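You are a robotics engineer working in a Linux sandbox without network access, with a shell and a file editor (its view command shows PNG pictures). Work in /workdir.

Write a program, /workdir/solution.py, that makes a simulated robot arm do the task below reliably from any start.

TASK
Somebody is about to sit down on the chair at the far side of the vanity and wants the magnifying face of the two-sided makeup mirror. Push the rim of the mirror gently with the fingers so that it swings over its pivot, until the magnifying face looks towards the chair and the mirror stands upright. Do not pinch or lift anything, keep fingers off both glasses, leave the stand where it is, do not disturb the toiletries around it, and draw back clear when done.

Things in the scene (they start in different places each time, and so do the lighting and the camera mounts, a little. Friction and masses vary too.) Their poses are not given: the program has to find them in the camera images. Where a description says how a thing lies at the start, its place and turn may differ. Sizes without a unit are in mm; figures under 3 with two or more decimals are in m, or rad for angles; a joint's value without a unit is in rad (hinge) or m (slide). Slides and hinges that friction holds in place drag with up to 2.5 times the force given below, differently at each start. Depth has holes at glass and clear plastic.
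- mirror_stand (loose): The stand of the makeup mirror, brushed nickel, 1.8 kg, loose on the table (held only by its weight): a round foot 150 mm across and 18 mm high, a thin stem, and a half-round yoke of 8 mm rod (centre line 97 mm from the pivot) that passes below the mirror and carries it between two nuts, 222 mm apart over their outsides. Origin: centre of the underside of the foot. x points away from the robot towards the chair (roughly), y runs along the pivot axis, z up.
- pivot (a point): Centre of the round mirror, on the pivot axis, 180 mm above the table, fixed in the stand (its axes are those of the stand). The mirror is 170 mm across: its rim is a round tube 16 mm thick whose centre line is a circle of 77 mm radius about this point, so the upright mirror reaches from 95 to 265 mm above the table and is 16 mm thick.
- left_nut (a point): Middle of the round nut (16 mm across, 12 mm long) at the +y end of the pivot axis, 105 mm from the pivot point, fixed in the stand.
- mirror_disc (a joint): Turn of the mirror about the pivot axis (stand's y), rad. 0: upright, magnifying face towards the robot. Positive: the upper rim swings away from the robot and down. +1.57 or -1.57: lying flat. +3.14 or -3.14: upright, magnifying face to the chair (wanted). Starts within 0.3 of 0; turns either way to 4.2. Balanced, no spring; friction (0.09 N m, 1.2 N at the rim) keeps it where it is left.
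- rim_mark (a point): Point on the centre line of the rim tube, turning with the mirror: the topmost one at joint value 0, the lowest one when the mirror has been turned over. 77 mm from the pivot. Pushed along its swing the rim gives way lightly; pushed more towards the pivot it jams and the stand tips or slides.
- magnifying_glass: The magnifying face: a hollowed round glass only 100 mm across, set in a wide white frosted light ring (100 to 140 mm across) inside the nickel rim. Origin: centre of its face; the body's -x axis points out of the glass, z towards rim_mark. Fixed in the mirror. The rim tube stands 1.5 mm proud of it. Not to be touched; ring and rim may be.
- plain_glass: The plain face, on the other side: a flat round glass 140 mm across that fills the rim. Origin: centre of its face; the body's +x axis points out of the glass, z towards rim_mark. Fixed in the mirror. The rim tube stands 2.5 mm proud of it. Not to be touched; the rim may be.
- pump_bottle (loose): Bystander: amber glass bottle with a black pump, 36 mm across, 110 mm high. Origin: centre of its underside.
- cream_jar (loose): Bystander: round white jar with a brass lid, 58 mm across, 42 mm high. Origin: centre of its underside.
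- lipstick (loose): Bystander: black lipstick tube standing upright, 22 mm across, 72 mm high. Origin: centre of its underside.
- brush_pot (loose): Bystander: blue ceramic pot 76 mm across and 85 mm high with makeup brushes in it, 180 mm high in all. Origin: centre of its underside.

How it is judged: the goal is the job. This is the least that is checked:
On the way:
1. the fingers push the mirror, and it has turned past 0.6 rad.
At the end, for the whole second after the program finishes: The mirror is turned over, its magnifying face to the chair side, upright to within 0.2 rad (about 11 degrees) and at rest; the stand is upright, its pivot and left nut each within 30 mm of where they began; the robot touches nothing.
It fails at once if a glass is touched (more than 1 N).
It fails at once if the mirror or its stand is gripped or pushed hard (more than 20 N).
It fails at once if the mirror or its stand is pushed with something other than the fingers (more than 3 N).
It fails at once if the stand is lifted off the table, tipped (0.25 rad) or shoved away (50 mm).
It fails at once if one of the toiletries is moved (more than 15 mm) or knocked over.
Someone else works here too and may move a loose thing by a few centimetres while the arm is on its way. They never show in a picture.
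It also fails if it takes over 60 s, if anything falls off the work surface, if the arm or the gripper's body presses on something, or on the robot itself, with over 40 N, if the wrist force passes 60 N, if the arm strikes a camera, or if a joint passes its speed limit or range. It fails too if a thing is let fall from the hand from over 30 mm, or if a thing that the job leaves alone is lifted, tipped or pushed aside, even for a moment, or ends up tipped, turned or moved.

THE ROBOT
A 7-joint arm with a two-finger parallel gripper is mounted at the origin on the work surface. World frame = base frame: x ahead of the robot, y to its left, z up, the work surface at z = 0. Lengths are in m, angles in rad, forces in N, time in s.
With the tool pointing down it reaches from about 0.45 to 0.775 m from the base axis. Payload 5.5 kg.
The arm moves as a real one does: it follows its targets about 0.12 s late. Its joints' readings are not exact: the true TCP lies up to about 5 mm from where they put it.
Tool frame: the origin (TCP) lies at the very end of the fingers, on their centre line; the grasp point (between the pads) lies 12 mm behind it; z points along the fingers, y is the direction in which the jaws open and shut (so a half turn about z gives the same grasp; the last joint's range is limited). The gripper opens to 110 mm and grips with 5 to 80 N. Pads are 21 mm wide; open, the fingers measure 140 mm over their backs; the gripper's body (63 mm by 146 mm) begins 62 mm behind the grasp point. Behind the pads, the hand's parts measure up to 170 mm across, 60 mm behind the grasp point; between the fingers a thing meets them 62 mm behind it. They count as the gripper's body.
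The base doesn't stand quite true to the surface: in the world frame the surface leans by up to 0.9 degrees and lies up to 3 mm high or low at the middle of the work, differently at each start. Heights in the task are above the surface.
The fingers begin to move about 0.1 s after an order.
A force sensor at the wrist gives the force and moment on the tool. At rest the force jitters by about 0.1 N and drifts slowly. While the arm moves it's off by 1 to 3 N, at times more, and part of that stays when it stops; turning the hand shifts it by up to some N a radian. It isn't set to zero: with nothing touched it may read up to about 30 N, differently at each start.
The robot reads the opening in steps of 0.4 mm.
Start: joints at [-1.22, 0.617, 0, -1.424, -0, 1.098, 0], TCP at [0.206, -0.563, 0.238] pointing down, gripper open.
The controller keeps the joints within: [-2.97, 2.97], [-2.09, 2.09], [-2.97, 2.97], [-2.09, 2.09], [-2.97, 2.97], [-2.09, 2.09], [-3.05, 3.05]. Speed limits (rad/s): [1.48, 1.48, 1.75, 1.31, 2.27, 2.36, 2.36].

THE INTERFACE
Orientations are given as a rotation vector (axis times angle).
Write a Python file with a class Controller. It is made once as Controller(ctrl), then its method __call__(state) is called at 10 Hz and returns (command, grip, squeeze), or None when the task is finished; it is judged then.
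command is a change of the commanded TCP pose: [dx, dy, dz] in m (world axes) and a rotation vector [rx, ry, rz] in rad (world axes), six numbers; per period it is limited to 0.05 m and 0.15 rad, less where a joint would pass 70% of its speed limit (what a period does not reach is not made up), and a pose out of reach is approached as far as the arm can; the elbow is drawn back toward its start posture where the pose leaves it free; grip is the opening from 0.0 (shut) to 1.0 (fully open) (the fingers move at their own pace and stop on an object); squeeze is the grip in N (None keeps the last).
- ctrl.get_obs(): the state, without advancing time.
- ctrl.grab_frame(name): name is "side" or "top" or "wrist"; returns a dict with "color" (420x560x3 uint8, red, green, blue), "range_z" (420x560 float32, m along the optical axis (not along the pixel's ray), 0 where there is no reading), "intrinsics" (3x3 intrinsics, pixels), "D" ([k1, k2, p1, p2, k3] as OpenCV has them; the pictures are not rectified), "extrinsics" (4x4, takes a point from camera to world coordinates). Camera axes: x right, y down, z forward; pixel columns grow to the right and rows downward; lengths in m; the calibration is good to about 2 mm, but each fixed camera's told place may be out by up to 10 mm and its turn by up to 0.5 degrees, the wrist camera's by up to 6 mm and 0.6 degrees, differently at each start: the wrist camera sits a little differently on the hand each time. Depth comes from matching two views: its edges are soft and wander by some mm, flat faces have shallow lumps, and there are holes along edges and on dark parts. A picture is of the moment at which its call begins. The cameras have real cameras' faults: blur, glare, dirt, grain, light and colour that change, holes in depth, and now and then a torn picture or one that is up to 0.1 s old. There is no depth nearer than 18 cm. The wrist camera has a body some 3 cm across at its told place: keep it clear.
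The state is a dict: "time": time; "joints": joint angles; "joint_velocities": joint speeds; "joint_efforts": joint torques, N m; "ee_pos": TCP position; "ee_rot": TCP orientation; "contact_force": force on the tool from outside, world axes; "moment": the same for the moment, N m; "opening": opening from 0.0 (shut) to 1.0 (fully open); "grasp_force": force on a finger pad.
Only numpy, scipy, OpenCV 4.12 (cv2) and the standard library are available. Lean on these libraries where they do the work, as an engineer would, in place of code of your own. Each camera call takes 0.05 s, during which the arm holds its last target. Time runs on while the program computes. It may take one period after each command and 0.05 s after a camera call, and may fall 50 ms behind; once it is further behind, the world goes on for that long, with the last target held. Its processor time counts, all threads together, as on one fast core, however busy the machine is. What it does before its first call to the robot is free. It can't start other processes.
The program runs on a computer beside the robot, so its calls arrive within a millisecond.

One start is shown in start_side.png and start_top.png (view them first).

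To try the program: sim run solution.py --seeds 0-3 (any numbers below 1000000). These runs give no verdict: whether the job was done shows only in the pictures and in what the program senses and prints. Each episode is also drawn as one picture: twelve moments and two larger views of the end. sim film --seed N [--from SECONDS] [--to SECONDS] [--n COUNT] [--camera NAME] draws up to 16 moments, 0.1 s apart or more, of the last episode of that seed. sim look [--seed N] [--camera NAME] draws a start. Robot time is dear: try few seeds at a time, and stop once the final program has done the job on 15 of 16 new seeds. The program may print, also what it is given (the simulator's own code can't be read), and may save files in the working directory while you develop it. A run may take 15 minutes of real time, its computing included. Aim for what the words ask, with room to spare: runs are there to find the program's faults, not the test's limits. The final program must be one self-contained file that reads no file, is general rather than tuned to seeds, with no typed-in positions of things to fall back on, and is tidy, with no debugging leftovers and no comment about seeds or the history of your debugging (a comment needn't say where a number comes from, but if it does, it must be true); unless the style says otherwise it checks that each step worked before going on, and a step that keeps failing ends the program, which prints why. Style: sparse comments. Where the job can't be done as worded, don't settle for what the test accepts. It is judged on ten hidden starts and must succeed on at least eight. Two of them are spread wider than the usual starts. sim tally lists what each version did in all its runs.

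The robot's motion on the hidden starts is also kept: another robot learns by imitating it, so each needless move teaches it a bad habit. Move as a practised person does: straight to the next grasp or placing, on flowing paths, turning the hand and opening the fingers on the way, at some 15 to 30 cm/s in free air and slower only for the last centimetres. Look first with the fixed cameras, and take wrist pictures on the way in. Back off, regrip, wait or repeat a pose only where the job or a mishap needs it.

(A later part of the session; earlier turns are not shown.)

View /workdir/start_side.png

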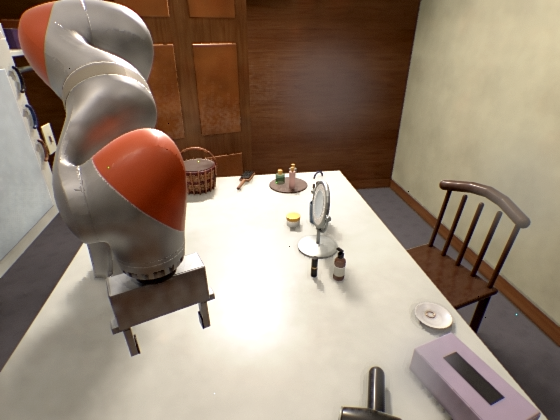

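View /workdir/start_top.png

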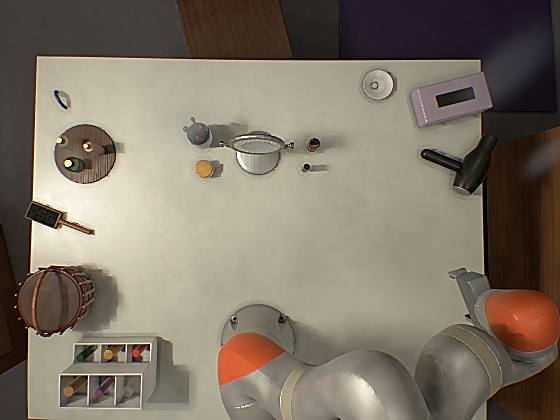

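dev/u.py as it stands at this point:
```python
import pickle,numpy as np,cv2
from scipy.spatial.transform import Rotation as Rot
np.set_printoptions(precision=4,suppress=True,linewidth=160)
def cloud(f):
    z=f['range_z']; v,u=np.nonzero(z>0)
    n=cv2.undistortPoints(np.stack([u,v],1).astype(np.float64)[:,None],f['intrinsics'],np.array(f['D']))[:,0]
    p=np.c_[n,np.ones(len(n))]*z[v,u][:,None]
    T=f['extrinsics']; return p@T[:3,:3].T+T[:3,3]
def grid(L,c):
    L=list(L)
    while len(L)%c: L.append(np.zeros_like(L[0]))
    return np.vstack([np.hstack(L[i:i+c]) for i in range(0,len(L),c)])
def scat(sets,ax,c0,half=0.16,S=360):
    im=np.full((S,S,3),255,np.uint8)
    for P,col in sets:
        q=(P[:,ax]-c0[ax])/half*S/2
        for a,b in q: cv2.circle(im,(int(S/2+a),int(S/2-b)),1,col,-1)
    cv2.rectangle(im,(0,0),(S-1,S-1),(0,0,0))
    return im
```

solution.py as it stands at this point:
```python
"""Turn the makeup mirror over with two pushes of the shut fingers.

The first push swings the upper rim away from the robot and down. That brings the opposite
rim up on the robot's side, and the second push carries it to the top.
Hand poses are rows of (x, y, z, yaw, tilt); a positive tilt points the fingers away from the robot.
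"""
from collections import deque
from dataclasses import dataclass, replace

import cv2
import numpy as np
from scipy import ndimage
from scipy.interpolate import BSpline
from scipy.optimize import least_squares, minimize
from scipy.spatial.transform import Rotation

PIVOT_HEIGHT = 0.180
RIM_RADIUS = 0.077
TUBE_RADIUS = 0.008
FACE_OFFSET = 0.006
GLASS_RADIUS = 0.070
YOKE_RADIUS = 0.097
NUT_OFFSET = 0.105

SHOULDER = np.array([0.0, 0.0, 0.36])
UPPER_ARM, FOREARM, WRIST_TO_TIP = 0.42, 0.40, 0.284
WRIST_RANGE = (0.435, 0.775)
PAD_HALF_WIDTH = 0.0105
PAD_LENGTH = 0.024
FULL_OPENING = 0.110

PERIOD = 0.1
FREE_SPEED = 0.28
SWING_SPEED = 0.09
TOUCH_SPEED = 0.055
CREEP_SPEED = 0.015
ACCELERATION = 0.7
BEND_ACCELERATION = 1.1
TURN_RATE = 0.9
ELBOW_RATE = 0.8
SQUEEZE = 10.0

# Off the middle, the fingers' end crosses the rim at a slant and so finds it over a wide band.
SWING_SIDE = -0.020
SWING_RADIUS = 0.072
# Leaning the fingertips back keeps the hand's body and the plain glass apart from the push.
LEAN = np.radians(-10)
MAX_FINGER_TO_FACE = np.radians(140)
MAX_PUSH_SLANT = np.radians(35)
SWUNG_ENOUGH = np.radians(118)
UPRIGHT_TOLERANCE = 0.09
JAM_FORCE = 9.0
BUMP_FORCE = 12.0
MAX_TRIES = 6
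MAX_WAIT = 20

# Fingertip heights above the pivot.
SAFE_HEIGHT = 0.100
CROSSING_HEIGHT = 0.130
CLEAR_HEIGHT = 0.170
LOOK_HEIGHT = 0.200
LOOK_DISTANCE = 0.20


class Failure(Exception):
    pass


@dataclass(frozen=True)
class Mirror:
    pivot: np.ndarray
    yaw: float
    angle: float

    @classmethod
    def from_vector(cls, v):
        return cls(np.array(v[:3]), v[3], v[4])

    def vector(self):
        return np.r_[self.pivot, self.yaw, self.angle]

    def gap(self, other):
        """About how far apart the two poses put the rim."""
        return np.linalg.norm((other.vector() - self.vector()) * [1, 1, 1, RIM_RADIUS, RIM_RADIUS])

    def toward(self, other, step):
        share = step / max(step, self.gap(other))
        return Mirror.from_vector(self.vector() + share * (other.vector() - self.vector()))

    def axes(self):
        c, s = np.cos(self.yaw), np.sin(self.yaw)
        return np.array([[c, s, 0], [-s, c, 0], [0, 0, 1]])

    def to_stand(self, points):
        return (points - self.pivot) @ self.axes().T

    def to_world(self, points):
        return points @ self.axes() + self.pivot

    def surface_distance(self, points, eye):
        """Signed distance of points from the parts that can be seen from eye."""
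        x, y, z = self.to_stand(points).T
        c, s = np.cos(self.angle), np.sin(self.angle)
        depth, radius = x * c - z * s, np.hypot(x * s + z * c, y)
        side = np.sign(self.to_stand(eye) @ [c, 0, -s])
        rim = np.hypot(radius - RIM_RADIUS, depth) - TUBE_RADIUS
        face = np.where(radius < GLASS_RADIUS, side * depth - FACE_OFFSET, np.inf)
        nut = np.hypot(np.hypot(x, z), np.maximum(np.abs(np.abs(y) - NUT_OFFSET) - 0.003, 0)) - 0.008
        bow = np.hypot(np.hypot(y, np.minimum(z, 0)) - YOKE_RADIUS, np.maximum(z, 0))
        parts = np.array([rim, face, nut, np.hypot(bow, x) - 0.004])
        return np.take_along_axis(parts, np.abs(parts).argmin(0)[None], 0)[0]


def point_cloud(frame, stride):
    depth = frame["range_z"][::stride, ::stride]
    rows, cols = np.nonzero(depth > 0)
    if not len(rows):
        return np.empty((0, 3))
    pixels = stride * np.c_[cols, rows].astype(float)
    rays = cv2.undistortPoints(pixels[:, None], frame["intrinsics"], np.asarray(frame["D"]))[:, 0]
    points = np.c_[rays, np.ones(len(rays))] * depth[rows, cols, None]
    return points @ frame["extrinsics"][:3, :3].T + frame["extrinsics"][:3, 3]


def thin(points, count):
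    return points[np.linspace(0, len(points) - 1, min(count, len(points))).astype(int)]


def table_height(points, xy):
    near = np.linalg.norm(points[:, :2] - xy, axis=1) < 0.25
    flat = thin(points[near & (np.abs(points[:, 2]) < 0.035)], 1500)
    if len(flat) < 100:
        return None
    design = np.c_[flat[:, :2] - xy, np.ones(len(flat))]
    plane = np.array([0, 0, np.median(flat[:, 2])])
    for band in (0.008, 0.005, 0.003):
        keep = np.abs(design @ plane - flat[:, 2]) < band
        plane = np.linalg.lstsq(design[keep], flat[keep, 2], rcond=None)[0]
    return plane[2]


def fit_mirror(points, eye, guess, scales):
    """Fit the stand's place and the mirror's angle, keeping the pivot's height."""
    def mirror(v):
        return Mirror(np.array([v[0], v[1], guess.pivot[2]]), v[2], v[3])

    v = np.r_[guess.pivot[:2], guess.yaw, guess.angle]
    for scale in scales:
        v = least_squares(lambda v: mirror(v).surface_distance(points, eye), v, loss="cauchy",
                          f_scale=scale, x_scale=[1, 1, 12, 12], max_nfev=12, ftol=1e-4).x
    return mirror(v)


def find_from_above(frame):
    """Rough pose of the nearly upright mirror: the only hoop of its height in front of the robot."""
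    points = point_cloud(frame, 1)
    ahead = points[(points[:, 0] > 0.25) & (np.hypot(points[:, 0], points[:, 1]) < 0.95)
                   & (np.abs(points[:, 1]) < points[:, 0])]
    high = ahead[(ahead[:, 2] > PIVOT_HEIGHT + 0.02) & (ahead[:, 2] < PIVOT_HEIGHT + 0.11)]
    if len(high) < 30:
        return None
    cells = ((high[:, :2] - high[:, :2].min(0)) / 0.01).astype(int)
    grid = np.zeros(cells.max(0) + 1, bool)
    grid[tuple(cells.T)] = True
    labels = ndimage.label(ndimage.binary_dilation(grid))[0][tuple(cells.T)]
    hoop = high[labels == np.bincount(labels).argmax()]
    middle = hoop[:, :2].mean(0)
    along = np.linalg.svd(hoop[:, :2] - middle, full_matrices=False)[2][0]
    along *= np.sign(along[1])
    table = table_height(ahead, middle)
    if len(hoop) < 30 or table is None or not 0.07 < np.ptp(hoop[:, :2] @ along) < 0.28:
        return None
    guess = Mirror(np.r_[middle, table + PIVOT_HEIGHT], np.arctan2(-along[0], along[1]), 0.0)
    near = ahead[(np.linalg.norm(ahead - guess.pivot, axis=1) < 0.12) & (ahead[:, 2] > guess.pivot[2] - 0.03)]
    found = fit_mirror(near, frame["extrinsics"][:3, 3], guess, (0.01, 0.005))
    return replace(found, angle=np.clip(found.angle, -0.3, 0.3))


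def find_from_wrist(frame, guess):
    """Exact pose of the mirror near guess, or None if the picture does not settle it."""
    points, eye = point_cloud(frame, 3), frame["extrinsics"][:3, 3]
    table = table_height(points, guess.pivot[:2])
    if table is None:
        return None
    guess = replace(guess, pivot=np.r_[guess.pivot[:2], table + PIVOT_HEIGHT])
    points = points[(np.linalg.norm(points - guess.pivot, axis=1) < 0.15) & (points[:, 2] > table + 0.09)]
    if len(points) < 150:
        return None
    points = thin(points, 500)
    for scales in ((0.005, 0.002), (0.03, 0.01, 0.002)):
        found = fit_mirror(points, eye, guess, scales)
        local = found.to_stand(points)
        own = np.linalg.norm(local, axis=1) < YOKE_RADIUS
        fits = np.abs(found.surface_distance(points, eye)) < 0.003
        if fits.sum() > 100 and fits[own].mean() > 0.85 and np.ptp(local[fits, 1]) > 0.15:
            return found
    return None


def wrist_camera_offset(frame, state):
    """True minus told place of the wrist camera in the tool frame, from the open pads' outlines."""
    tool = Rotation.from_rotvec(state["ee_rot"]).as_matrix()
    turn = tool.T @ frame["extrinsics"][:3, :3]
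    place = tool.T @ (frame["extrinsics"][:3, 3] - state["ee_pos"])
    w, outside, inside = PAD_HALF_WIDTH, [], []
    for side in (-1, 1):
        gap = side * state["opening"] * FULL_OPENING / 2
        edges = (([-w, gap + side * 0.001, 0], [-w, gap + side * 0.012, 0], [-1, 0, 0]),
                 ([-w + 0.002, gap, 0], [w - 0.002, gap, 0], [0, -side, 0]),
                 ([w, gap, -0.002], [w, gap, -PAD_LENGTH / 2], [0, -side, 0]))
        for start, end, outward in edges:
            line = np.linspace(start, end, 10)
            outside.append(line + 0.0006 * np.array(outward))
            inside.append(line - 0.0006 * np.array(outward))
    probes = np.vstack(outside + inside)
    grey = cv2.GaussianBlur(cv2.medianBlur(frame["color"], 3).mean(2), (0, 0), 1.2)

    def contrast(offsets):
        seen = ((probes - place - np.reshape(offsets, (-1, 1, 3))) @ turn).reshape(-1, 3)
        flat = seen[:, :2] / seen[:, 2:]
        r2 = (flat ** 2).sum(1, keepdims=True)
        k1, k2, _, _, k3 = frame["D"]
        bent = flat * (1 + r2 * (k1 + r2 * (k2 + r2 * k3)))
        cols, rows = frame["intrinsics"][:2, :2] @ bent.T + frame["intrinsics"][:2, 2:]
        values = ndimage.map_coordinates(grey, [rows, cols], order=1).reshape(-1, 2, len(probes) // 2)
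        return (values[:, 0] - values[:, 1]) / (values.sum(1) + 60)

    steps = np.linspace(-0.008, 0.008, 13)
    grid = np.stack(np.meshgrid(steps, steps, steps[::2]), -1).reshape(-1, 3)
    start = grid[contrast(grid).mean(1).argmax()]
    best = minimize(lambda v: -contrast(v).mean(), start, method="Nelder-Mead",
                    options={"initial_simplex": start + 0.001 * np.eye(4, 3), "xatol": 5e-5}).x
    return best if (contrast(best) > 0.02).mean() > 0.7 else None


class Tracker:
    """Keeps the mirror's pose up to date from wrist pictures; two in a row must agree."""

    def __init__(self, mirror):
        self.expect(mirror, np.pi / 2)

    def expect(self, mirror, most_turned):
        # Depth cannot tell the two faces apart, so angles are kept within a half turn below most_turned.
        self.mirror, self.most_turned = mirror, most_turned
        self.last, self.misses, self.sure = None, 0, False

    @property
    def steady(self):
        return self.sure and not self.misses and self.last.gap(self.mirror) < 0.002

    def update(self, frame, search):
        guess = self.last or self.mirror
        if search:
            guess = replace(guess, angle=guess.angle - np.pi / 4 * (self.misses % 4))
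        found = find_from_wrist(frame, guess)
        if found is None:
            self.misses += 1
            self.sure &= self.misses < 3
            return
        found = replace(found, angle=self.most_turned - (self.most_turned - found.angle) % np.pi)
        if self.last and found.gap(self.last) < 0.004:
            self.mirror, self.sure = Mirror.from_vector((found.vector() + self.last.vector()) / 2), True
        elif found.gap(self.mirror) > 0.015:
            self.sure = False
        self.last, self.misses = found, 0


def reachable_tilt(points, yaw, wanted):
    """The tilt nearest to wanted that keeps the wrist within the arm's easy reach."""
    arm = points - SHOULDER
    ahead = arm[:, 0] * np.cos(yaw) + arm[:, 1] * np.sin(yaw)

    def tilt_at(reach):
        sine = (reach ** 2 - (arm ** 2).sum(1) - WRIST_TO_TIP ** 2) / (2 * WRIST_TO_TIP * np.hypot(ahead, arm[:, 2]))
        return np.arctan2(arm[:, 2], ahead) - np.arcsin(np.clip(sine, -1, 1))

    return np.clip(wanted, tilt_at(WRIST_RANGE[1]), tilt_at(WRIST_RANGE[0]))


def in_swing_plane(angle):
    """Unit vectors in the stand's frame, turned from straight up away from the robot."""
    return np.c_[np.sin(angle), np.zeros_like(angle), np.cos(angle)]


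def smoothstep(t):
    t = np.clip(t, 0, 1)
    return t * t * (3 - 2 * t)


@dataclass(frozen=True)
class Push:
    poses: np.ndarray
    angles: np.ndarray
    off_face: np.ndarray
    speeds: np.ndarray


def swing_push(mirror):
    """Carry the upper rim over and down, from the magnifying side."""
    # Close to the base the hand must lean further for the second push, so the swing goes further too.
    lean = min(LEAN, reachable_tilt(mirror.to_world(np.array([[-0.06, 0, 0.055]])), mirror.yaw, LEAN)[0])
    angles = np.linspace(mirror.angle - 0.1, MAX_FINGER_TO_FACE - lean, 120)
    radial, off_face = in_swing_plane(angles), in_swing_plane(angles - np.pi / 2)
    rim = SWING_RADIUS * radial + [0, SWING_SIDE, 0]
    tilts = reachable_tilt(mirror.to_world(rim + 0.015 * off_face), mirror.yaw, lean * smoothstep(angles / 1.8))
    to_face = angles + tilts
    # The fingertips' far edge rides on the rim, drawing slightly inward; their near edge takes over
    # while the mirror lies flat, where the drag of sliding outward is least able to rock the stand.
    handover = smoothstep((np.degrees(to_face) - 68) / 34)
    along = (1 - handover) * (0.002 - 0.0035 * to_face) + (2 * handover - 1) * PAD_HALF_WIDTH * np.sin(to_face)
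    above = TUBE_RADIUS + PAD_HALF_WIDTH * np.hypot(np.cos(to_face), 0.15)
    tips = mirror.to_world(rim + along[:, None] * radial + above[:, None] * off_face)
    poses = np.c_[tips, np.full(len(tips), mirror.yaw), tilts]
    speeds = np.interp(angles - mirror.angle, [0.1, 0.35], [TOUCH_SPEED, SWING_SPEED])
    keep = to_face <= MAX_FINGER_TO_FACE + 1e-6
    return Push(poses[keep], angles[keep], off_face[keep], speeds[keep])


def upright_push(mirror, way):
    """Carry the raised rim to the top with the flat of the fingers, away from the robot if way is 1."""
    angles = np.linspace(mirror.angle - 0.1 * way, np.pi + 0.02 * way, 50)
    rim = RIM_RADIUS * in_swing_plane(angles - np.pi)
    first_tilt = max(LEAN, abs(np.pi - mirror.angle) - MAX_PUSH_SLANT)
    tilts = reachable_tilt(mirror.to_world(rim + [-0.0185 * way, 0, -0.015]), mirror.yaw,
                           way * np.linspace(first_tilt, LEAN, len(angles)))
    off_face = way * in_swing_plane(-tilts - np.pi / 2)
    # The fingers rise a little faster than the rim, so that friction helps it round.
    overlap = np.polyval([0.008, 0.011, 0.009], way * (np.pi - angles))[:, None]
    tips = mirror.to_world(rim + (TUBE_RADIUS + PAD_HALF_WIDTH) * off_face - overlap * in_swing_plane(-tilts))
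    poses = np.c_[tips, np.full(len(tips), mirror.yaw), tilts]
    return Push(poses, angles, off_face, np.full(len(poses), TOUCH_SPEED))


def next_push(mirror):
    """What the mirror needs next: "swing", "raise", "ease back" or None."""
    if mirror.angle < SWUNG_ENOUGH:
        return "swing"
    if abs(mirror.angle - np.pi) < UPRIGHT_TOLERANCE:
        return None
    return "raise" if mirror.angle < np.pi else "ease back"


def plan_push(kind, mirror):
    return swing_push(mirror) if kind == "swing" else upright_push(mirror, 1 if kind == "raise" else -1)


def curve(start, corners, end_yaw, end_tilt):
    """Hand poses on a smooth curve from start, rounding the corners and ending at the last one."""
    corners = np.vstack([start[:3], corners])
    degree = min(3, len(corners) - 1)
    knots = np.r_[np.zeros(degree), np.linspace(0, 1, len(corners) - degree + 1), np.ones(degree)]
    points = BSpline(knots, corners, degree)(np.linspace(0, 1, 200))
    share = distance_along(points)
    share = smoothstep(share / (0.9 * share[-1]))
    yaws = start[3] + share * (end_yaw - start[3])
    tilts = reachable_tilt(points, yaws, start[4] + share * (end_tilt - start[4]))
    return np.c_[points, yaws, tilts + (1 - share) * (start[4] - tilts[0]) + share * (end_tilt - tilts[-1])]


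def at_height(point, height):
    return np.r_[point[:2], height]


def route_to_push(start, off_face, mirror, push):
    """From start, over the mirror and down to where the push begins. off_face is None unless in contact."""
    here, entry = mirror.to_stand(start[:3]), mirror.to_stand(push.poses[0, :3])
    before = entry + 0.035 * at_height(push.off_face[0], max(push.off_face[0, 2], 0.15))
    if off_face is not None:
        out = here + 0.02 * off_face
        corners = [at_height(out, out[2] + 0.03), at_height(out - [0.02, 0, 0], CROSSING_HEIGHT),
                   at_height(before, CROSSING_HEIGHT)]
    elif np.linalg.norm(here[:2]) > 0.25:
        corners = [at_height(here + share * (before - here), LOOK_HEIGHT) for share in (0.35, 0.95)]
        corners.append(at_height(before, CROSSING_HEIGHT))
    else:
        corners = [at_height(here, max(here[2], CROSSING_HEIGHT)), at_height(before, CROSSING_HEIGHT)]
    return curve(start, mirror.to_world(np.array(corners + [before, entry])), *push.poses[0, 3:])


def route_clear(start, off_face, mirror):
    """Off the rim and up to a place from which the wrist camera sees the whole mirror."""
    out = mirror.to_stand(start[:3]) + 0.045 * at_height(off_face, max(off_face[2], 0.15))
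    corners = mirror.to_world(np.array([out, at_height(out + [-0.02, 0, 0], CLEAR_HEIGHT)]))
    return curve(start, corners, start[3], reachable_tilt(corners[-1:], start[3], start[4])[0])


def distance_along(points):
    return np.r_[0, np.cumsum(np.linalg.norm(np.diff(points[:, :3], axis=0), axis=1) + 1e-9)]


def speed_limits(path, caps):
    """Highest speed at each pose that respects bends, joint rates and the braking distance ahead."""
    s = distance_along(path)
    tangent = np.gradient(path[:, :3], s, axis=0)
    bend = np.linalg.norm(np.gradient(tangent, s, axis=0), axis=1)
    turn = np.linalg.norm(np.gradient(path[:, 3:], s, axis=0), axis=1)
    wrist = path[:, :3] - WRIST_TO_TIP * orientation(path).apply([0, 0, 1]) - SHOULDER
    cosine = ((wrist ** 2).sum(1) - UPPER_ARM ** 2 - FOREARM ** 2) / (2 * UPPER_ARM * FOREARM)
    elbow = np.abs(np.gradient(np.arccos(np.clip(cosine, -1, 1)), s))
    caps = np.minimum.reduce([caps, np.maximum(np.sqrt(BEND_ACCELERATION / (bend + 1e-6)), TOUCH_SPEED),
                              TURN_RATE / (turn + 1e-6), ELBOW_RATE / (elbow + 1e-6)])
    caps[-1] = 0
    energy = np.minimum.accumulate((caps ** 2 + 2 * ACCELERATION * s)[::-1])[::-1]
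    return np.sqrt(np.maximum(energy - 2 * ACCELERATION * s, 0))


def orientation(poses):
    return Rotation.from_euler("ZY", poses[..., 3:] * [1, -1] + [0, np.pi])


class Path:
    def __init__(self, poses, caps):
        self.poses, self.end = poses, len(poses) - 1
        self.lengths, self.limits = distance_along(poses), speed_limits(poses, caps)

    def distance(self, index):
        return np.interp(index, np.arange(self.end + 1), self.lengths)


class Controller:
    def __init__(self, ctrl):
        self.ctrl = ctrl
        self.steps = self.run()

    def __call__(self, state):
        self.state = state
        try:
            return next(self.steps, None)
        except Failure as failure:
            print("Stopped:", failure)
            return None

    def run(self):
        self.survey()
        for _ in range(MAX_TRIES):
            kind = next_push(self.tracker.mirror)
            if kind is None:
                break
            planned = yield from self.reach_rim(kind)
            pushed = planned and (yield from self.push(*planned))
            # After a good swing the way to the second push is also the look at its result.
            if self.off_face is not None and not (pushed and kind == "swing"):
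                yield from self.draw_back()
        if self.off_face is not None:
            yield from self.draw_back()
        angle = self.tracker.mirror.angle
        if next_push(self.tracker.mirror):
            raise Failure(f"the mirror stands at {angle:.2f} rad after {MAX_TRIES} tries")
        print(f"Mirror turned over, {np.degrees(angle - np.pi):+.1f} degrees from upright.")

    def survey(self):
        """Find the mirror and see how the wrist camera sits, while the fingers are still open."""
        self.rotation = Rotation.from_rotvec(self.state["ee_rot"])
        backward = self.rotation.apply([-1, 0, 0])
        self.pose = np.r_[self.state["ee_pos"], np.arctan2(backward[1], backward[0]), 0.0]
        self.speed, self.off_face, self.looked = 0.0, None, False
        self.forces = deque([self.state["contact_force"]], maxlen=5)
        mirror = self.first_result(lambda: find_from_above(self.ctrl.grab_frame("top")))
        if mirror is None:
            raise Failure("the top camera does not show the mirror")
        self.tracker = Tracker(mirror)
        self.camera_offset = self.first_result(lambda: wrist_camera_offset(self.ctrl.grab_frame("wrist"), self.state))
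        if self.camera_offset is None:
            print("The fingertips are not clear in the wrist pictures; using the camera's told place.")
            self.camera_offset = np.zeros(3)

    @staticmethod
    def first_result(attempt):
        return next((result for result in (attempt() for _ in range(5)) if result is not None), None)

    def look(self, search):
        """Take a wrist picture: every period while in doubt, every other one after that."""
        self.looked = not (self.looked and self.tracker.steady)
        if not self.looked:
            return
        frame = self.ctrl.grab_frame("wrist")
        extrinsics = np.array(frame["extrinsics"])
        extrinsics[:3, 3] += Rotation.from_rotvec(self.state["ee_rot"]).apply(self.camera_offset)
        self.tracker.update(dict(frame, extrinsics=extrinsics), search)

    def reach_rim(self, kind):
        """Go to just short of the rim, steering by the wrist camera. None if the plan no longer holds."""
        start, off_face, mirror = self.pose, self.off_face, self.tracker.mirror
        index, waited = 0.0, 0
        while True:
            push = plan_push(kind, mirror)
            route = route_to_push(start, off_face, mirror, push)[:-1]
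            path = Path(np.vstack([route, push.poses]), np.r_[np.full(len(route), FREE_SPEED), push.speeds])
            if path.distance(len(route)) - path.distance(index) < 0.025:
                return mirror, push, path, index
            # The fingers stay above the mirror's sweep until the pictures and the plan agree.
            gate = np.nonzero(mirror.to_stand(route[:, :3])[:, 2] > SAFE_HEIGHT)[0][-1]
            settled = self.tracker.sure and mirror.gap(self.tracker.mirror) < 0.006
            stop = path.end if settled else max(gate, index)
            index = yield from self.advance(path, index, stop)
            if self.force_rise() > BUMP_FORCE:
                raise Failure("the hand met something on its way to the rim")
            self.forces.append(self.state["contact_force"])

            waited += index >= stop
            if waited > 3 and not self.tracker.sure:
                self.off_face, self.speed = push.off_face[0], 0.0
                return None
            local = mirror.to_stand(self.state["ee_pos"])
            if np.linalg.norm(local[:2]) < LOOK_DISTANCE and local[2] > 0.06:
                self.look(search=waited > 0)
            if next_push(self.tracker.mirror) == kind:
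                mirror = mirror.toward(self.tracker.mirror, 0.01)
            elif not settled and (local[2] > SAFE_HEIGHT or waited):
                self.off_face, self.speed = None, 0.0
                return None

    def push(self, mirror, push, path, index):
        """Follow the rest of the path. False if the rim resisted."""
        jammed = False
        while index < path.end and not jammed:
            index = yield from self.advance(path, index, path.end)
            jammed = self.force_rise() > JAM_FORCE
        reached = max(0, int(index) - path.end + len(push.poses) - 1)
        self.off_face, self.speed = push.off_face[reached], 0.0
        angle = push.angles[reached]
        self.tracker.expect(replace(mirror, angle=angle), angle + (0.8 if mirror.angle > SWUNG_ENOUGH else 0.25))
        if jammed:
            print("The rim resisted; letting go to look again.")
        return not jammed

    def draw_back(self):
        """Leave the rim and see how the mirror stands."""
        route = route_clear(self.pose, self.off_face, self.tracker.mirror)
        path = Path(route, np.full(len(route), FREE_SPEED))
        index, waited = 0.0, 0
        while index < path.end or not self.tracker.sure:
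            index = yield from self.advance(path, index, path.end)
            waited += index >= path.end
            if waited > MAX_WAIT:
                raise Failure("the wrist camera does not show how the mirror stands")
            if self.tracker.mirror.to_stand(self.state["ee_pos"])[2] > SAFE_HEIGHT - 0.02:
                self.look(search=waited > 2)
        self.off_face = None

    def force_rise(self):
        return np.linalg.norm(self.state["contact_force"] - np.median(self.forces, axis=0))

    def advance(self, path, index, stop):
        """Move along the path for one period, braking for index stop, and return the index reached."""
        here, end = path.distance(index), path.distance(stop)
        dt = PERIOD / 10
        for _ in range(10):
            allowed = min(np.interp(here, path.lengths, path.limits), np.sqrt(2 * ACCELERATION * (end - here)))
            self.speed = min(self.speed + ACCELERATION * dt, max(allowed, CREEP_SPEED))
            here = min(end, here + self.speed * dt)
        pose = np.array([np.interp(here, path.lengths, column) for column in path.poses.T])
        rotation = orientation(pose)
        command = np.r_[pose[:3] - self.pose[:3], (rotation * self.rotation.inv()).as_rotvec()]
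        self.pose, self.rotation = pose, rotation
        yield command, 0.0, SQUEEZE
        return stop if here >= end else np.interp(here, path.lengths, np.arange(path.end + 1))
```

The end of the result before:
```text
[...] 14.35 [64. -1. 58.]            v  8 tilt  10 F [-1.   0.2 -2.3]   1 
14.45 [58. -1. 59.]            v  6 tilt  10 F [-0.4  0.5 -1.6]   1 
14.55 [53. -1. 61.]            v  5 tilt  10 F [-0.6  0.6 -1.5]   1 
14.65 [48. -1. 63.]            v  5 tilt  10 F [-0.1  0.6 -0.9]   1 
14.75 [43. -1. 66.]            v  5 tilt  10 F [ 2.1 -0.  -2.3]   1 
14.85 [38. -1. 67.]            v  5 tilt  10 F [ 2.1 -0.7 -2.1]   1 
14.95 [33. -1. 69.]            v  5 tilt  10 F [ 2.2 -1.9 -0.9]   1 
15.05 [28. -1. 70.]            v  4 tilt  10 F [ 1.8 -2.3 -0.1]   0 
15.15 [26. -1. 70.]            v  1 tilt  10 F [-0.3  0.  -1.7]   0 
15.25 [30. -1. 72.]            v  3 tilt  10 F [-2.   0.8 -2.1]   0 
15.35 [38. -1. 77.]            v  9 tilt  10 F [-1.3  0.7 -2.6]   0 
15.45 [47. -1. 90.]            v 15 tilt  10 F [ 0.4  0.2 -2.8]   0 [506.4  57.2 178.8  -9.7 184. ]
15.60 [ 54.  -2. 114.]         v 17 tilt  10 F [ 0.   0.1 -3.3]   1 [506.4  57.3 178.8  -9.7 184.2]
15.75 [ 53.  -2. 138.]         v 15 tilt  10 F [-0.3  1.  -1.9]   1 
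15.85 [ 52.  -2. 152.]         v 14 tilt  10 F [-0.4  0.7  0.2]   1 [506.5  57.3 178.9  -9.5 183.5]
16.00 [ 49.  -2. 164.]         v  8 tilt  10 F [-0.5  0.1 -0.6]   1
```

```bash
cd /workdir; python3 - <<'E'
s=open('solution.py').read()
def rep(a,b):
    global s
    assert s.count(a)==1,a
    s=s.replace(a,b)
rep("""        if fits.sum() > 100 and fits[own].mean() > 0.85 and np.ptp(local[fits, 1]) > 0.15:
            return found
""","""        on_disc = local[fits & own]
        if len(on_disc) < 80 or len(on_disc) < 0.85 * own.sum():
            continue
        if np.ptp(local[fits, 1]) > 0.15 and np.ptp(on_disc @ in_swing_plane(found.angle)[0]) > 0.035:
            return found
""")
rep("""            if np.linalg.norm(local[:2]) < LOOK_DISTANCE and local[2] > 0.06:""",
"""            if np.linalg.norm(local[:2]) < LOOK_DISTANCE and local[2] > (0.06 if index < gate else 0.085):""")
rep("[2] > SAFE_HEIGHT - 0.02:","[2] > SAFE_HEIGHT:")
rep("""        angle = self.tracker.mirror.angle
        if next_push(self.tracker.mirror):
            raise Failure(f"the mirror stands at {angle:.2f} rad after {MAX_TRIES} tries")
        print(f"Mirror turned over, {np.degrees(angle - np.pi):+.1f} degrees from upright.")
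""","""        end, begin = self.tracker.mirror, self.untouched
        if next_push(end):
            raise Failure(f"the mirror stands at {end.angle:.2f} rad after {MAX_TRIES} tries")
        print(f"Mirror turned over, {np.degrees(end.angle - np.pi):+.1f} degrees from upright; the stand moved "
              f"{1000 * np.linalg.norm(end.pivot - begin.pivot):.1f} mm and {np.degrees(end.yaw - begin.yaw):+.1f} degrees.")
""")
rep("""        jammed = False
        while index""","""        self.untouched = self.untouched or mirror
        jammed = False
        while index""")
rep("""        self.speed, self.off_face, self.looked = 0.0, None, False
""","")
rep("""        self.steps = self.run()
""","""        self.speed = 0.0
        self.off_face = None  # the way off the rim, while the fingers are at it
        self.untouched = None
        self.looked = False
        self.steps = self.run()
""")
rep("self.tracker.expect(replace(mirror, angle=angle), angle + (0.8 if mirror.angle > SWUNG_ENOUGH else 0.25))",
"most_turned = angle + 0.25 if next_push(mirror) == \"swing\" else 1.5 * np.pi\n        self.tracker.expect(replace(mirror, angle=angle), most_turned)")
rep("# Leaning the fingertips back keeps the hand's body and the plain glass apart from the push.","# Leaning the fingertips back holds them off the plain glass and lets the swing go further.")
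rep("    if off_face is not None:\n        out = here + 0.02","    if off_face is not None:\n        out = here + 0.02")
open('solution.py','w').write(s)
E
cat > dev/t3.py <<'E'
import sys,glob;sys.path.insert(0,'.')
from u import *
import solution as S
for fn in sorted(glob.glob('data/r_*.pkl')):
    L=pickle.load(open(fn,'rb'));o=''
    for (f,g),(i,v) in zip(L['frames'],L['fits']):
        m=S.find_from_wrist(f,S.Mirror.from_vector(g));z=L['t'][i]['st']['ee_pos'][2]-g[2]
        o+='o' if m else '(%d%s)'%(z*1e3,'' if v is None else '!')
    print(fn,o)
E
python3 dev/t3.py; cat solution.py
```

```text
data/r_436_22.pkl ooooooooo(75!)oooo
data/r_459_94.pkl oooooooooooooo
data/r_519_64.pkl oooooooooooooo
data/r_559_24.pkl ooooooooooooooooooooooo(89)(71)ooo
data/r_566_16.pkl ooooooo(84!)ooooooooo
data/r_591_-8.pkl oooooooooooooo
data/r_612_-84.pkl ooooooooooooooo
data/r_623_-35.pkl oooo(99)ooooooooo
data/r_626_-38.pkl oooooooooooooo
data/r_630_151.pkl oooooooooooooo
data/r_671_176.pkl ooooooooooooooo
"""Turn the makeup mirror over with two pushes of the shut fingers.

The first push swings the upper rim away from the robot and down. That brings the opposite
rim up on the robot's side, and the second push carries it to the top.
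Hand poses are rows of (x, y, z, yaw, tilt); a positive tilt points the fingers away from the robot.
"""
from collections import deque
from dataclasses import dataclass, replace

import cv2
import numpy as np
from scipy import ndimage
from scipy.interpolate import BSpline
from scipy.optimize import least_squares, minimize
from scipy.spatial.transform import Rotation

PIVOT_HEIGHT = 0.180
RIM_RADIUS = 0.077
TUBE_RADIUS = 0.008
FACE_OFFSET = 0.006
GLASS_RADIUS = 0.070
YOKE_RADIUS = 0.097
NUT_OFFSET = 0.105

SHOULDER = np.array([0.0, 0.0, 0.36])
UPPER_ARM, FOREARM, WRIST_TO_TIP = 0.42, 0.40, 0.284
WRIST_RANGE = (0.435, 0.775)
PAD_HALF_WIDTH = 0.0105
PAD_LENGTH = 0.024
FULL_OPENING = 0.110

PERIOD = 0.1
FREE_SPEED = 0.28
SWING_SPEED = 0.09
TOUCH_SPEED = 0.055
CREEP_SPEED = 0.015
ACCELERATION = 0.7
BEND_ACCELERATION = 1.1
TURN_RATE = 0.9
ELBOW_RATE = 0.8
SQUEEZE = 10.0

# Off the middle, the fingers' end crosses the rim at a slant and so finds it over a wide band.
SWING_SIDE = -0.020
SWING_RADIUS = 0.072
# Leaning the fingertips back holds them off the plain glass and lets the swing go further.
LEAN = np.radians(-10)
MAX_FINGER_TO_FACE = np.radians(140)
MAX_PUSH_SLANT = np.radians(35)
SWUNG_ENOUGH = np.radians(118)
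UPRIGHT_TOLERANCE = 0.09
JAM_FORCE = 9.0
BUMP_FORCE = 12.0
MAX_TRIES = 6
MAX_WAIT = 20

# Fingertip heights above the pivot.
SAFE_HEIGHT = 0.100
CROSSING_HEIGHT = 0.130
CLEAR_HEIGHT = 0.170
LOOK_HEIGHT = 0.200
LOOK_DISTANCE = 0.20


class Failure(Exception):
    pass


@dataclass(frozen=True)
class Mirror:
    pivot: np.ndarray
    yaw: float
    angle: float

    @classmethod
    def from_vector(cls, v):
        return cls(np.array(v[:3]), v[3], v[4])

    def vector(self):
        return np.r_[self.pivot, self.yaw, self.angle]

    def gap(self, other):
        """About how far apart the two poses put the rim."""
        return np.linalg.norm((other.vector() - self.vector()) * [1, 1, 1, RIM_RADIUS, RIM_RADIUS])

    def toward(self, other, step):
        share = step / max(step, self.gap(other))
        return Mirror.from_vector(self.vector() + share * (other.vector() - self.vector()))

    def axes(self):
        c, s = np.cos(self.yaw), np.sin(self.yaw)
        return np.array([[c, s, 0], [-s, c, 0], [0, 0, 1]])

    def to_stand(self, points):
        return (points - self.pivot) @ self.axes().T

    def to_world(self, points):
        return points @ self.axes() + self.pivot

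    def surface_distance(self, points, eye):
        """Signed distance of points from the parts that can be seen from eye."""
        x, y, z = self.to_stand(points).T
        c, s = np.cos(self.angle), np.sin(self.angle)
        depth, radius = x * c - z * s, np.hypot(x * s + z * c, y)
        side = np.sign(self.to_stand(eye) @ [c, 0, -s])
        rim = np.hypot(radius - RIM_RADIUS, depth) - TUBE_RADIUS
        face = np.where(radius < GLASS_RADIUS, side * depth - FACE_OFFSET, np.inf)
        nut = np.hypot(np.hypot(x, z), np.maximum(np.abs(np.abs(y) - NUT_OFFSET) - 0.003, 0)) - 0.008
        bow = np.hypot(np.hypot(y, np.minimum(z, 0)) - YOKE_RADIUS, np.maximum(z, 0))
        parts = np.array([rim, face, nut, np.hypot(bow, x) - 0.004])
        return np.take_along_axis(parts, np.abs(parts).argmin(0)[None], 0)[0]


def point_cloud(frame, stride):
    depth = frame["range_z"][::stride, ::stride]
    rows, cols = np.nonzero(depth > 0)
    if not len(rows):
        return np.empty((0, 3))
    pixels = stride * np.c_[cols, rows].astype(float)
    rays = cv2.undistortPoints(pixels[:, None], frame["intrinsics"], np.asarray(frame["D"]))[:, 0]
    points = np.c_[rays, np.ones(len(rays))] * depth[rows, cols, None]
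    return points @ frame["extrinsics"][:3, :3].T + frame["extrinsics"][:3, 3]


def thin(points, count):
    return points[np.linspace(0, len(points) - 1, min(count, len(points))).astype(int)]


def table_height(points, xy):
    near = np.linalg.norm(points[:, :2] - xy, axis=1) < 0.25
    flat = thin(points[near & (np.abs(points[:, 2]) < 0.035)], 1500)
    if len(flat) < 100:
        return None
    design = np.c_[flat[:, :2] - xy, np.ones(len(flat))]
    plane = np.array([0, 0, np.median(flat[:, 2])])
    for band in (0.008, 0.005, 0.003):
        keep = np.abs(design @ plane - flat[:, 2]) < band
        plane = np.linalg.lstsq(design[keep], flat[keep, 2], rcond=None)[0]
    return plane[2]


def fit_mirror(points, eye, guess, scales):
    """Fit the stand's place and the mirror's angle, keeping the pivot's height."""
    def mirror(v):
        return Mirror(np.array([v[0], v[1], guess.pivot[2]]), v[2], v[3])

    v = np.r_[guess.pivot[:2], guess.yaw, guess.angle]
    for scale in scales:
        v = least_squares(lambda v: mirror(v).surface_distance(points, eye), v, loss="cauchy",
                          f_scale=scale, x_scale=[1, 1, 12, 12], max_nfev=12, ftol=1e-4).x
    return mirror(v)


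def find_from_above(frame):
    """Rough pose of the nearly upright mirror: the only hoop of its height in front of the robot."""
    points = point_cloud(frame, 1)
    ahead = points[(points[:, 0] > 0.25) & (np.hypot(points[:, 0], points[:, 1]) < 0.95)
                   & (np.abs(points[:, 1]) < points[:, 0])]
    high = ahead[(ahead[:, 2] > PIVOT_HEIGHT + 0.02) & (ahead[:, 2] < PIVOT_HEIGHT + 0.11)]
    if len(high) < 30:
        return None
    cells = ((high[:, :2] - high[:, :2].min(0)) / 0.01).astype(int)
    grid = np.zeros(cells.max(0) + 1, bool)
    grid[tuple(cells.T)] = True
    labels = ndimage.label(ndimage.binary_dilation(grid))[0][tuple(cells.T)]
    hoop = high[labels == np.bincount(labels).argmax()]
    middle = hoop[:, :2].mean(0)
    along = np.linalg.svd(hoop[:, :2] - middle, full_matrices=False)[2][0]
    along *= np.sign(along[1])
    table = table_height(ahead, middle)
    if len(hoop) < 30 or table is None or not 0.07 < np.ptp(hoop[:, :2] @ along) < 0.28:
        return None
    guess = Mirror(np.r_[middle, table + PIVOT_HEIGHT], np.arctan2(-along[0], along[1]), 0.0)
    near = ahead[(np.linalg.norm(ahead - guess.pivot, axis=1) < 0.12) & (ahead[:, 2] > guess.pivot[2] - 0.03)]
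    found = fit_mirror(near, frame["extrinsics"][:3, 3], guess, (0.01, 0.005))
    return replace(found, angle=np.clip(found.angle, -0.3, 0.3))


def find_from_wrist(frame, guess):
    """Exact pose of the mirror near guess, or None if the picture does not settle it."""
    points, eye = point_cloud(frame, 3), frame["extrinsics"][:3, 3]
    table = table_height(points, guess.pivot[:2])
    if table is None:
        return None
    guess = replace(guess, pivot=np.r_[guess.pivot[:2], table + PIVOT_HEIGHT])
    points = points[(np.linalg.norm(points - guess.pivot, axis=1) < 0.15) & (points[:, 2] > table + 0.09)]
    if len(points) < 150:
        return None
    points = thin(points, 500)
    for scales in ((0.005, 0.002), (0.03, 0.01, 0.002)):
        found = fit_mirror(points, eye, guess, scales)
        local = found.to_stand(points)
        own = np.linalg.norm(local, axis=1) < YOKE_RADIUS
        fits = np.abs(found.surface_distance(points, eye)) < 0.003
        on_disc = local[fits & own]
        if len(on_disc) < 80 or len(on_disc) < 0.85 * own.sum():
            continue
        if np.ptp(local[fits, 1]) > 0.15 and np.ptp(on_disc @ in_swing_plane(found.angle)[0]) > 0.035:
            return found
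    return None


def wrist_camera_offset(frame, state):
    """True minus told place of the wrist camera in the tool frame, from the open pads' outlines."""
    tool = Rotation.from_rotvec(state["ee_rot"]).as_matrix()
    turn = tool.T @ frame["extrinsics"][:3, :3]
    place = tool.T @ (frame["extrinsics"][:3, 3] - state["ee_pos"])
    w, outside, inside = PAD_HALF_WIDTH, [], []
    for side in (-1, 1):
        gap = side * state["opening"] * FULL_OPENING / 2
        edges = (([-w, gap + side * 0.001, 0], [-w, gap + side * 0.012, 0], [-1, 0, 0]),
                 ([-w + 0.002, gap, 0], [w - 0.002, gap, 0], [0, -side, 0]),
                 ([w, gap, -0.002], [w, gap, -PAD_LENGTH / 2], [0, -side, 0]))
        for start, end, outward in edges:
            line = np.linspace(start, end, 10)
            outside.append(line + 0.0006 * np.array(outward))
            inside.append(line - 0.0006 * np.array(outward))
    probes = np.vstack(outside + inside)
    grey = cv2.GaussianBlur(cv2.medianBlur(frame["color"], 3).mean(2), (0, 0), 1.2)

    def contrast(offsets):
        seen = ((probes - place - np.reshape(offsets, (-1, 1, 3))) @ turn).reshape(-1, 3)
        flat = seen[:, :2] / seen[:, 2:]
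        r2 = (flat ** 2).sum(1, keepdims=True)
        k1, k2, _, _, k3 = frame["D"]
        bent = flat * (1 + r2 * (k1 + r2 * (k2 + r2 * k3)))
        cols, rows = frame["intrinsics"][:2, :2] @ bent.T + frame["intrinsics"][:2, 2:]
        values = ndimage.map_coordinates(grey, [rows, cols], order=1).reshape(-1, 2, len(probes) // 2)
        return (values[:, 0] - values[:, 1]) / (values.sum(1) + 60)

    steps = np.linspace(-0.008, 0.008, 13)
    grid = np.stack(np.meshgrid(steps, steps, steps[::2]), -1).reshape(-1, 3)
    start = grid[contrast(grid).mean(1).argmax()]
    best = minimize(lambda v: -contrast(v).mean(), start, method="Nelder-Mead",
                    options={"initial_simplex": start + 0.001 * np.eye(4, 3), "xatol": 5e-5}).x
    return best if (contrast(best) > 0.02).mean() > 0.7 else None


class Tracker:
    """Keeps the mirror's pose up to date from wrist pictures; two in a row must agree."""

    def __init__(self, mirror):
        self.expect(mirror, np.pi / 2)

    def expect(self, mirror, most_turned):
        # Depth cannot tell the two faces apart, so angles are kept within a half turn below most_turned.
        self.mirror, self.most_turned = mirror, most_turned
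        self.last, self.misses, self.sure = None, 0, False

    @property
    def steady(self):
        return self.sure and not self.misses and self.last.gap(self.mirror) < 0.002

    def update(self, frame, search):
        guess = self.last or self.mirror
        if search:
            guess = replace(guess, angle=guess.angle - np.pi / 4 * (self.misses % 4))
        found = find_from_wrist(frame, guess)
        if found is None:
            self.misses += 1
            self.sure &= self.misses < 3
            return
        found = replace(found, angle=self.most_turned - (self.most_turned - found.angle) % np.pi)
        if self.last and found.gap(self.last) < 0.004:
            self.mirror, self.sure = Mirror.from_vector((found.vector() + self.last.vector()) / 2), True
        elif found.gap(self.mirror) > 0.015:
            self.sure = False
        self.last, self.misses = found, 0


def reachable_tilt(points, yaw, wanted):
    """The tilt nearest to wanted that keeps the wrist within the arm's easy reach."""
    arm = points - SHOULDER
    ahead = arm[:, 0] * np.cos(yaw) + arm[:, 1] * np.sin(yaw)

    def tilt_at(reach):
        sine = (reach ** 2 - (arm ** 2).sum(1) - WRIST_TO_TIP ** 2) / (2 * WRIST_TO_TIP * np.hypot(ahead, arm[:, 2]))
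        return np.arctan2(arm[:, 2], ahead) - np.arcsin(np.clip(sine, -1, 1))

    return np.clip(wanted, tilt_at(WRIST_RANGE[1]), tilt_at(WRIST_RANGE[0]))


def in_swing_plane(angle):
    """Unit vectors in the stand's frame, turned from straight up away from the robot."""
    return np.c_[np.sin(angle), np.zeros_like(angle), np.cos(angle)]


def smoothstep(t):
    t = np.clip(t, 0, 1)
    return t * t * (3 - 2 * t)


@dataclass(frozen=True)
class Push:
    poses: np.ndarray
    angles: np.ndarray
    off_face: np.ndarray
    speeds: np.ndarray


def swing_push(mirror):
    """Carry the upper rim over and down, from the magnifying side."""
    # Close to the base the hand must lean further for the second push, so the swing goes further too.
    lean = min(LEAN, reachable_tilt(mirror.to_world(np.array([[-0.06, 0, 0.055]])), mirror.yaw, LEAN)[0])
    angles = np.linspace(mirror.angle - 0.1, MAX_FINGER_TO_FACE - lean, 120)
    radial, off_face = in_swing_plane(angles), in_swing_plane(angles - np.pi / 2)
    rim = SWING_RADIUS * radial + [0, SWING_SIDE, 0]
    tilts = reachable_tilt(mirror.to_world(rim + 0.015 * off_face), mirror.yaw, lean * smoothstep(angles / 1.8))
    to_face = angles + tilts
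    # The fingertips' far edge rides on the rim, drawing slightly inward; their near edge takes over
    # while the mirror lies flat, where the drag of sliding outward is least able to rock the stand.
    handover = smoothstep((np.degrees(to_face) - 68) / 34)
    along = (1 - handover) * (0.002 - 0.0035 * to_face) + (2 * handover - 1) * PAD_HALF_WIDTH * np.sin(to_face)
    above = TUBE_RADIUS + PAD_HALF_WIDTH * np.hypot(np.cos(to_face), 0.15)
    tips = mirror.to_world(rim + along[:, None] * radial + above[:, None] * off_face)
    poses = np.c_[tips, np.full(len(tips), mirror.yaw), tilts]
    speeds = np.interp(angles - mirror.angle, [0.1, 0.35], [TOUCH_SPEED, SWING_SPEED])
    keep = to_face <= MAX_FINGER_TO_FACE + 1e-6
    return Push(poses[keep], angles[keep], off_face[keep], speeds[keep])


def upright_push(mirror, way):
    """Carry the raised rim to the top with the flat of the fingers, away from the robot if way is 1."""
    angles = np.linspace(mirror.angle - 0.1 * way, np.pi + 0.02 * way, 50)
    rim = RIM_RADIUS * in_swing_plane(angles - np.pi)
    first_tilt = max(LEAN, abs(np.pi - mirror.angle) - MAX_PUSH_SLANT)
    tilts = reachable_tilt(mirror.to_world(rim + [-0.0185 * way, 0, -0.015]), mirror.yaw,
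                           way * np.linspace(first_tilt, LEAN, len(angles)))
    off_face = way * in_swing_plane(-tilts - np.pi / 2)
    # The fingers rise a little faster than the rim, so that friction helps it round.
    overlap = np.polyval([0.008, 0.011, 0.009], way * (np.pi - angles))[:, None]
    tips = mirror.to_world(rim + (TUBE_RADIUS + PAD_HALF_WIDTH) * off_face - overlap * in_swing_plane(-tilts))
    poses = np.c_[tips, np.full(len(tips), mirror.yaw), tilts]
    return Push(poses, angles, off_face, np.full(len(poses), TOUCH_SPEED))


def next_push(mirror):
    """What the mirror needs next: "swing", "raise", "ease back" or None."""
    if mirror.angle < SWUNG_ENOUGH:
        return "swing"
    if abs(mirror.angle - np.pi) < UPRIGHT_TOLERANCE:
        return None
    return "raise" if mirror.angle < np.pi else "ease back"


def plan_push(kind, mirror):
    return swing_push(mirror) if kind == "swing" else upright_push(mirror, 1 if kind == "raise" else -1)


def curve(start, corners, end_yaw, end_tilt):
    """Hand poses on a smooth curve from start, rounding the corners and ending at the last one."""
    corners = np.vstack([start[:3], corners])
    degree = min(3, len(corners) - 1)
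    knots = np.r_[np.zeros(degree), np.linspace(0, 1, len(corners) - degree + 1), np.ones(degree)]
    points = BSpline(knots, corners, degree)(np.linspace(0, 1, 200))
    share = distance_along(points)
    share = smoothstep(share / (0.9 * share[-1]))
    yaws = start[3] + share * (end_yaw - start[3])
    tilts = reachable_tilt(points, yaws, start[4] + share * (end_tilt - start[4]))
    return np.c_[points, yaws, tilts + (1 - share) * (start[4] - tilts[0]) + share * (end_tilt - tilts[-1])]


def at_height(point, height):
    return np.r_[point[:2], height]


def route_to_push(start, off_face, mirror, push):
    """From start, over the mirror and down to where the push begins. off_face is None unless in contact."""
    here, entry = mirror.to_stand(start[:3]), mirror.to_stand(push.poses[0, :3])
    before = entry + 0.035 * at_height(push.off_face[0], max(push.off_face[0, 2], 0.15))
    if off_face is not None:
        out = here + 0.02 * off_face
        corners = [at_height(out, out[2] + 0.03), at_height(out - [0.02, 0, 0], CROSSING_HEIGHT),
                   at_height(before, CROSSING_HEIGHT)]
    elif np.linalg.norm(here[:2]) > 0.25:
        corners = [at_height(here + share * (before - here), LOOK_HEIGHT) for share in (0.35, 0.95)]
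        corners.append(at_height(before, CROSSING_HEIGHT))
    else:
        corners = [at_height(here, max(here[2], CROSSING_HEIGHT)), at_height(before, CROSSING_HEIGHT)]
    return curve(start, mirror.to_world(np.array(corners + [before, entry])), *push.poses[0, 3:])


def route_clear(start, off_face, mirror):
    """Off the rim and up to a place from which the wrist camera sees the whole mirror."""
    out = mirror.to_stand(start[:3]) + 0.045 * at_height(off_face, max(off_face[2], 0.15))
    corners = mirror.to_world(np.array([out, at_height(out + [-0.02, 0, 0], CLEAR_HEIGHT)]))
    return curve(start, corners, start[3], reachable_tilt(corners[-1:], start[3], start[4])[0])


def distance_along(points):
    return np.r_[0, np.cumsum(np.linalg.norm(np.diff(points[:, :3], axis=0), axis=1) + 1e-9)]


def speed_limits(path, caps):
    """Highest speed at each pose that respects bends, joint rates and the braking distance ahead."""
    s = distance_along(path)
    tangent = np.gradient(path[:, :3], s, axis=0)
    bend = np.linalg.norm(np.gradient(tangent, s, axis=0), axis=1)
    turn = np.linalg.norm(np.gradient(path[:, 3:], s, axis=0), axis=1)
    wrist = path[:, :3] - WRIST_TO_TIP * orientation(path).apply([0, 0, 1]) - SHOULDER
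    cosine = ((wrist ** 2).sum(1) - UPPER_ARM ** 2 - FOREARM ** 2) / (2 * UPPER_ARM * FOREARM)
    elbow = np.abs(np.gradient(np.arccos(np.clip(cosine, -1, 1)), s))
    caps = np.minimum.reduce([caps, np.maximum(np.sqrt(BEND_ACCELERATION / (bend + 1e-6)), TOUCH_SPEED),
                              TURN_RATE / (turn + 1e-6), ELBOW_RATE / (elbow + 1e-6)])
    caps[-1] = 0
    energy = np.minimum.accumulate((caps ** 2 + 2 * ACCELERATION * s)[::-1])[::-1]
    return np.sqrt(np.maximum(energy - 2 * ACCELERATION * s, 0))


def orientation(poses):
    return Rotation.from_euler("ZY", poses[..., 3:] * [1, -1] + [0, np.pi])


class Path:
    def __init__(self, poses, caps):
        self.poses, self.end = poses, len(poses) - 1
        self.lengths, self.limits = distance_along(poses), speed_limits(poses, caps)

    def distance(self, index):
        return np.interp(index, np.arange(self.end + 1), self.lengths)


class Controller:
    def __init__(self, ctrl):
        self.ctrl = ctrl
        self.speed = 0.0
        self.off_face = None  # the way off the rim, while the fingers are at it
        self.untouched = None
        self.looked = False
        self.steps = self.run()

    def __call__(self, state):
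        self.state = state
        try:
            return next(self.steps, None)
        except Failure as failure:
            print("Stopped:", failure)
            return None

    def run(self):
        self.survey()
        for _ in range(MAX_TRIES):
            kind = next_push(self.tracker.mirror)
            if kind is None:
                break
            planned = yield from self.reach_rim(kind)
            pushed = planned and (yield from self.push(*planned))
            # After a good swing the way to the second push is also the look at its result.
            if self.off_face is not None and not (pushed and kind == "swing"):
                yield from self.draw_back()
        if self.off_face is not None:
            yield from self.draw_back()
        end, begin = self.tracker.mirror, self.untouched
        if next_push(end):
            raise Failure(f"the mirror stands at {end.angle:.2f} rad after {MAX_TRIES} tries")
        print(f"Mirror turned over, {np.degrees(end.angle - np.pi):+.1f} degrees from upright; the stand moved "
              f"{1000 * np.linalg.norm(end.pivot - begin.pivot):.1f} mm and {np.degrees(end.yaw - begin.yaw):+.1f} degrees.")

    def survey(self):
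        """Find the mirror and see how the wrist camera sits, while the fingers are still open."""
        self.rotation = Rotation.from_rotvec(self.state["ee_rot"])
        backward = self.rotation.apply([-1, 0, 0])
        self.pose = np.r_[self.state["ee_pos"], np.arctan2(backward[1], backward[0]), 0.0]
        self.forces = deque([self.state["contact_force"]], maxlen=5)
        mirror = self.first_result(lambda: find_from_above(self.ctrl.grab_frame("top")))
        if mirror is None:
            raise Failure("the top camera does not show the mirror")
        self.tracker = Tracker(mirror)
        self.camera_offset = self.first_result(lambda: wrist_camera_offset(self.ctrl.grab_frame("wrist"), self.state))
        if self.camera_offset is None:
            print("The fingertips are not clear in the wrist pictures; using the camera's told place.")
            self.camera_offset = np.zeros(3)

    @staticmethod
    def first_result(attempt):
        return next((result for result in (attempt() for _ in range(5)) if result is not None), None)

    def look(self, search):
        """Take a wrist picture: every period while in doubt, every other one after that."""
        self.looked = not (self.looked and self.tracker.steady)
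        if not self.looked:
            return
        frame = self.ctrl.grab_frame("wrist")
        extrinsics = np.array(frame["extrinsics"])
        extrinsics[:3, 3] += Rotation.from_rotvec(self.state["ee_rot"]).apply(self.camera_offset)
        self.tracker.update(dict(frame, extrinsics=extrinsics), search)

    def reach_rim(self, kind):
        """Go to just short of the rim, steering by the wrist camera. None if the plan no longer holds."""
        start, off_face, mirror = self.pose, self.off_face, self.tracker.mirror
        index, waited = 0.0, 0
        while True:
            push = plan_push(kind, mirror)
            route = route_to_push(start, off_face, mirror, push)[:-1]
            path = Path(np.vstack([route, push.poses]), np.r_[np.full(len(route), FREE_SPEED), push.speeds])
            if path.distance(len(route)) - path.distance(index) < 0.025:
                return mirror, push, path, index
            # The fingers stay above the mirror's sweep until the pictures and the plan agree.
            gate = np.nonzero(mirror.to_stand(route[:, :3])[:, 2] > SAFE_HEIGHT)[0][-1]
            settled = self.tracker.sure and mirror.gap(self.tracker.mirror) < 0.006
            stop = path.end if settled else max(gate, index)
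            index = yield from self.advance(path, index, stop)
            if self.force_rise() > BUMP_FORCE:
                raise Failure("the hand met something on its way to the rim")
            self.forces.append(self.state["contact_force"])

            waited += index >= stop
            if waited > 3 and not self.tracker.sure:
                self.off_face, self.speed = push.off_face[0], 0.0
                return None
            local = mirror.to_stand(self.state["ee_pos"])
            if np.linalg.norm(local[:2]) < LOOK_DISTANCE and local[2] > (0.06 if index < gate else 0.085):
                self.look(search=waited > 0)
            if next_push(self.tracker.mirror) == kind:
                mirror = mirror.toward(self.tracker.mirror, 0.01)
            elif not settled and (local[2] > SAFE_HEIGHT or waited):
                self.off_face, self.speed = None, 0.0
                return None

    def push(self, mirror, push, path, index):
        """Follow the rest of the path. False if the rim resisted."""
        self.untouched = self.untouched or mirror
        jammed = False
        while index < path.end and not jammed:
            index = yield from self.advance(path, index, path.end)
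            jammed = self.force_rise() > JAM_FORCE
        reached = max(0, int(index) - path.end + len(push.poses) - 1)
        self.off_face, self.speed = push.off_face[reached], 0.0
        angle = push.angles[reached]
        most_turned = angle + 0.25 if next_push(mirror) == "swing" else 1.5 * np.pi
        self.tracker.expect(replace(mirror, angle=angle), most_turned)
        if jammed:
            print("The rim resisted; letting go to look again.")
        return not jammed

    def draw_back(self):
        """Leave the rim and see how the mirror stands."""
        route = route_clear(self.pose, self.off_face, self.tracker.mirror)
        path = Path(route, np.full(len(route), FREE_SPEED))
        index, waited = 0.0, 0
        while index < path.end or not self.tracker.sure:
            index = yield from self.advance(path, index, path.end)
            waited += index >= path.end
            if waited > MAX_WAIT:
                raise Failure("the wrist camera does not show how the mirror stands")
            if self.tracker.mirror.to_stand(self.state["ee_pos"])[2] > SAFE_HEIGHT:
                self.look(search=waited > 2)
        self.off_face = None

    def force_rise(self):
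        return np.linalg.norm(self.state["contact_force"] - np.median(self.forces, axis=0))

    def advance(self, path, index, stop):
        """Move along the path for one period, braking for index stop, and return the index reached."""
        here, end = path.distance(index), path.distance(stop)
        dt = PERIOD / 10
        for _ in range(10):
            allowed = min(np.interp(here, path.lengths, path.limits), np.sqrt(2 * ACCELERATION * (end - here)))
            self.speed = min(self.speed + ACCELERATION * dt, max(allowed, CREEP_SPEED))
            here = min(end, here + self.speed * dt)
        pose = np.array([np.interp(here, path.lengths, column) for column in path.poses.T])
        rotation = orientation(pose)
        command = np.r_[pose[:3] - self.pose[:3], (rotation * self.rotation.inv()).as_rotvec()]
        self.pose, self.rotation = pose, rotation
        yield command, 0.0, SQUEEZE
        return stop if here >= end else np.interp(here, path.lengths, np.arange(path.end + 1))
```

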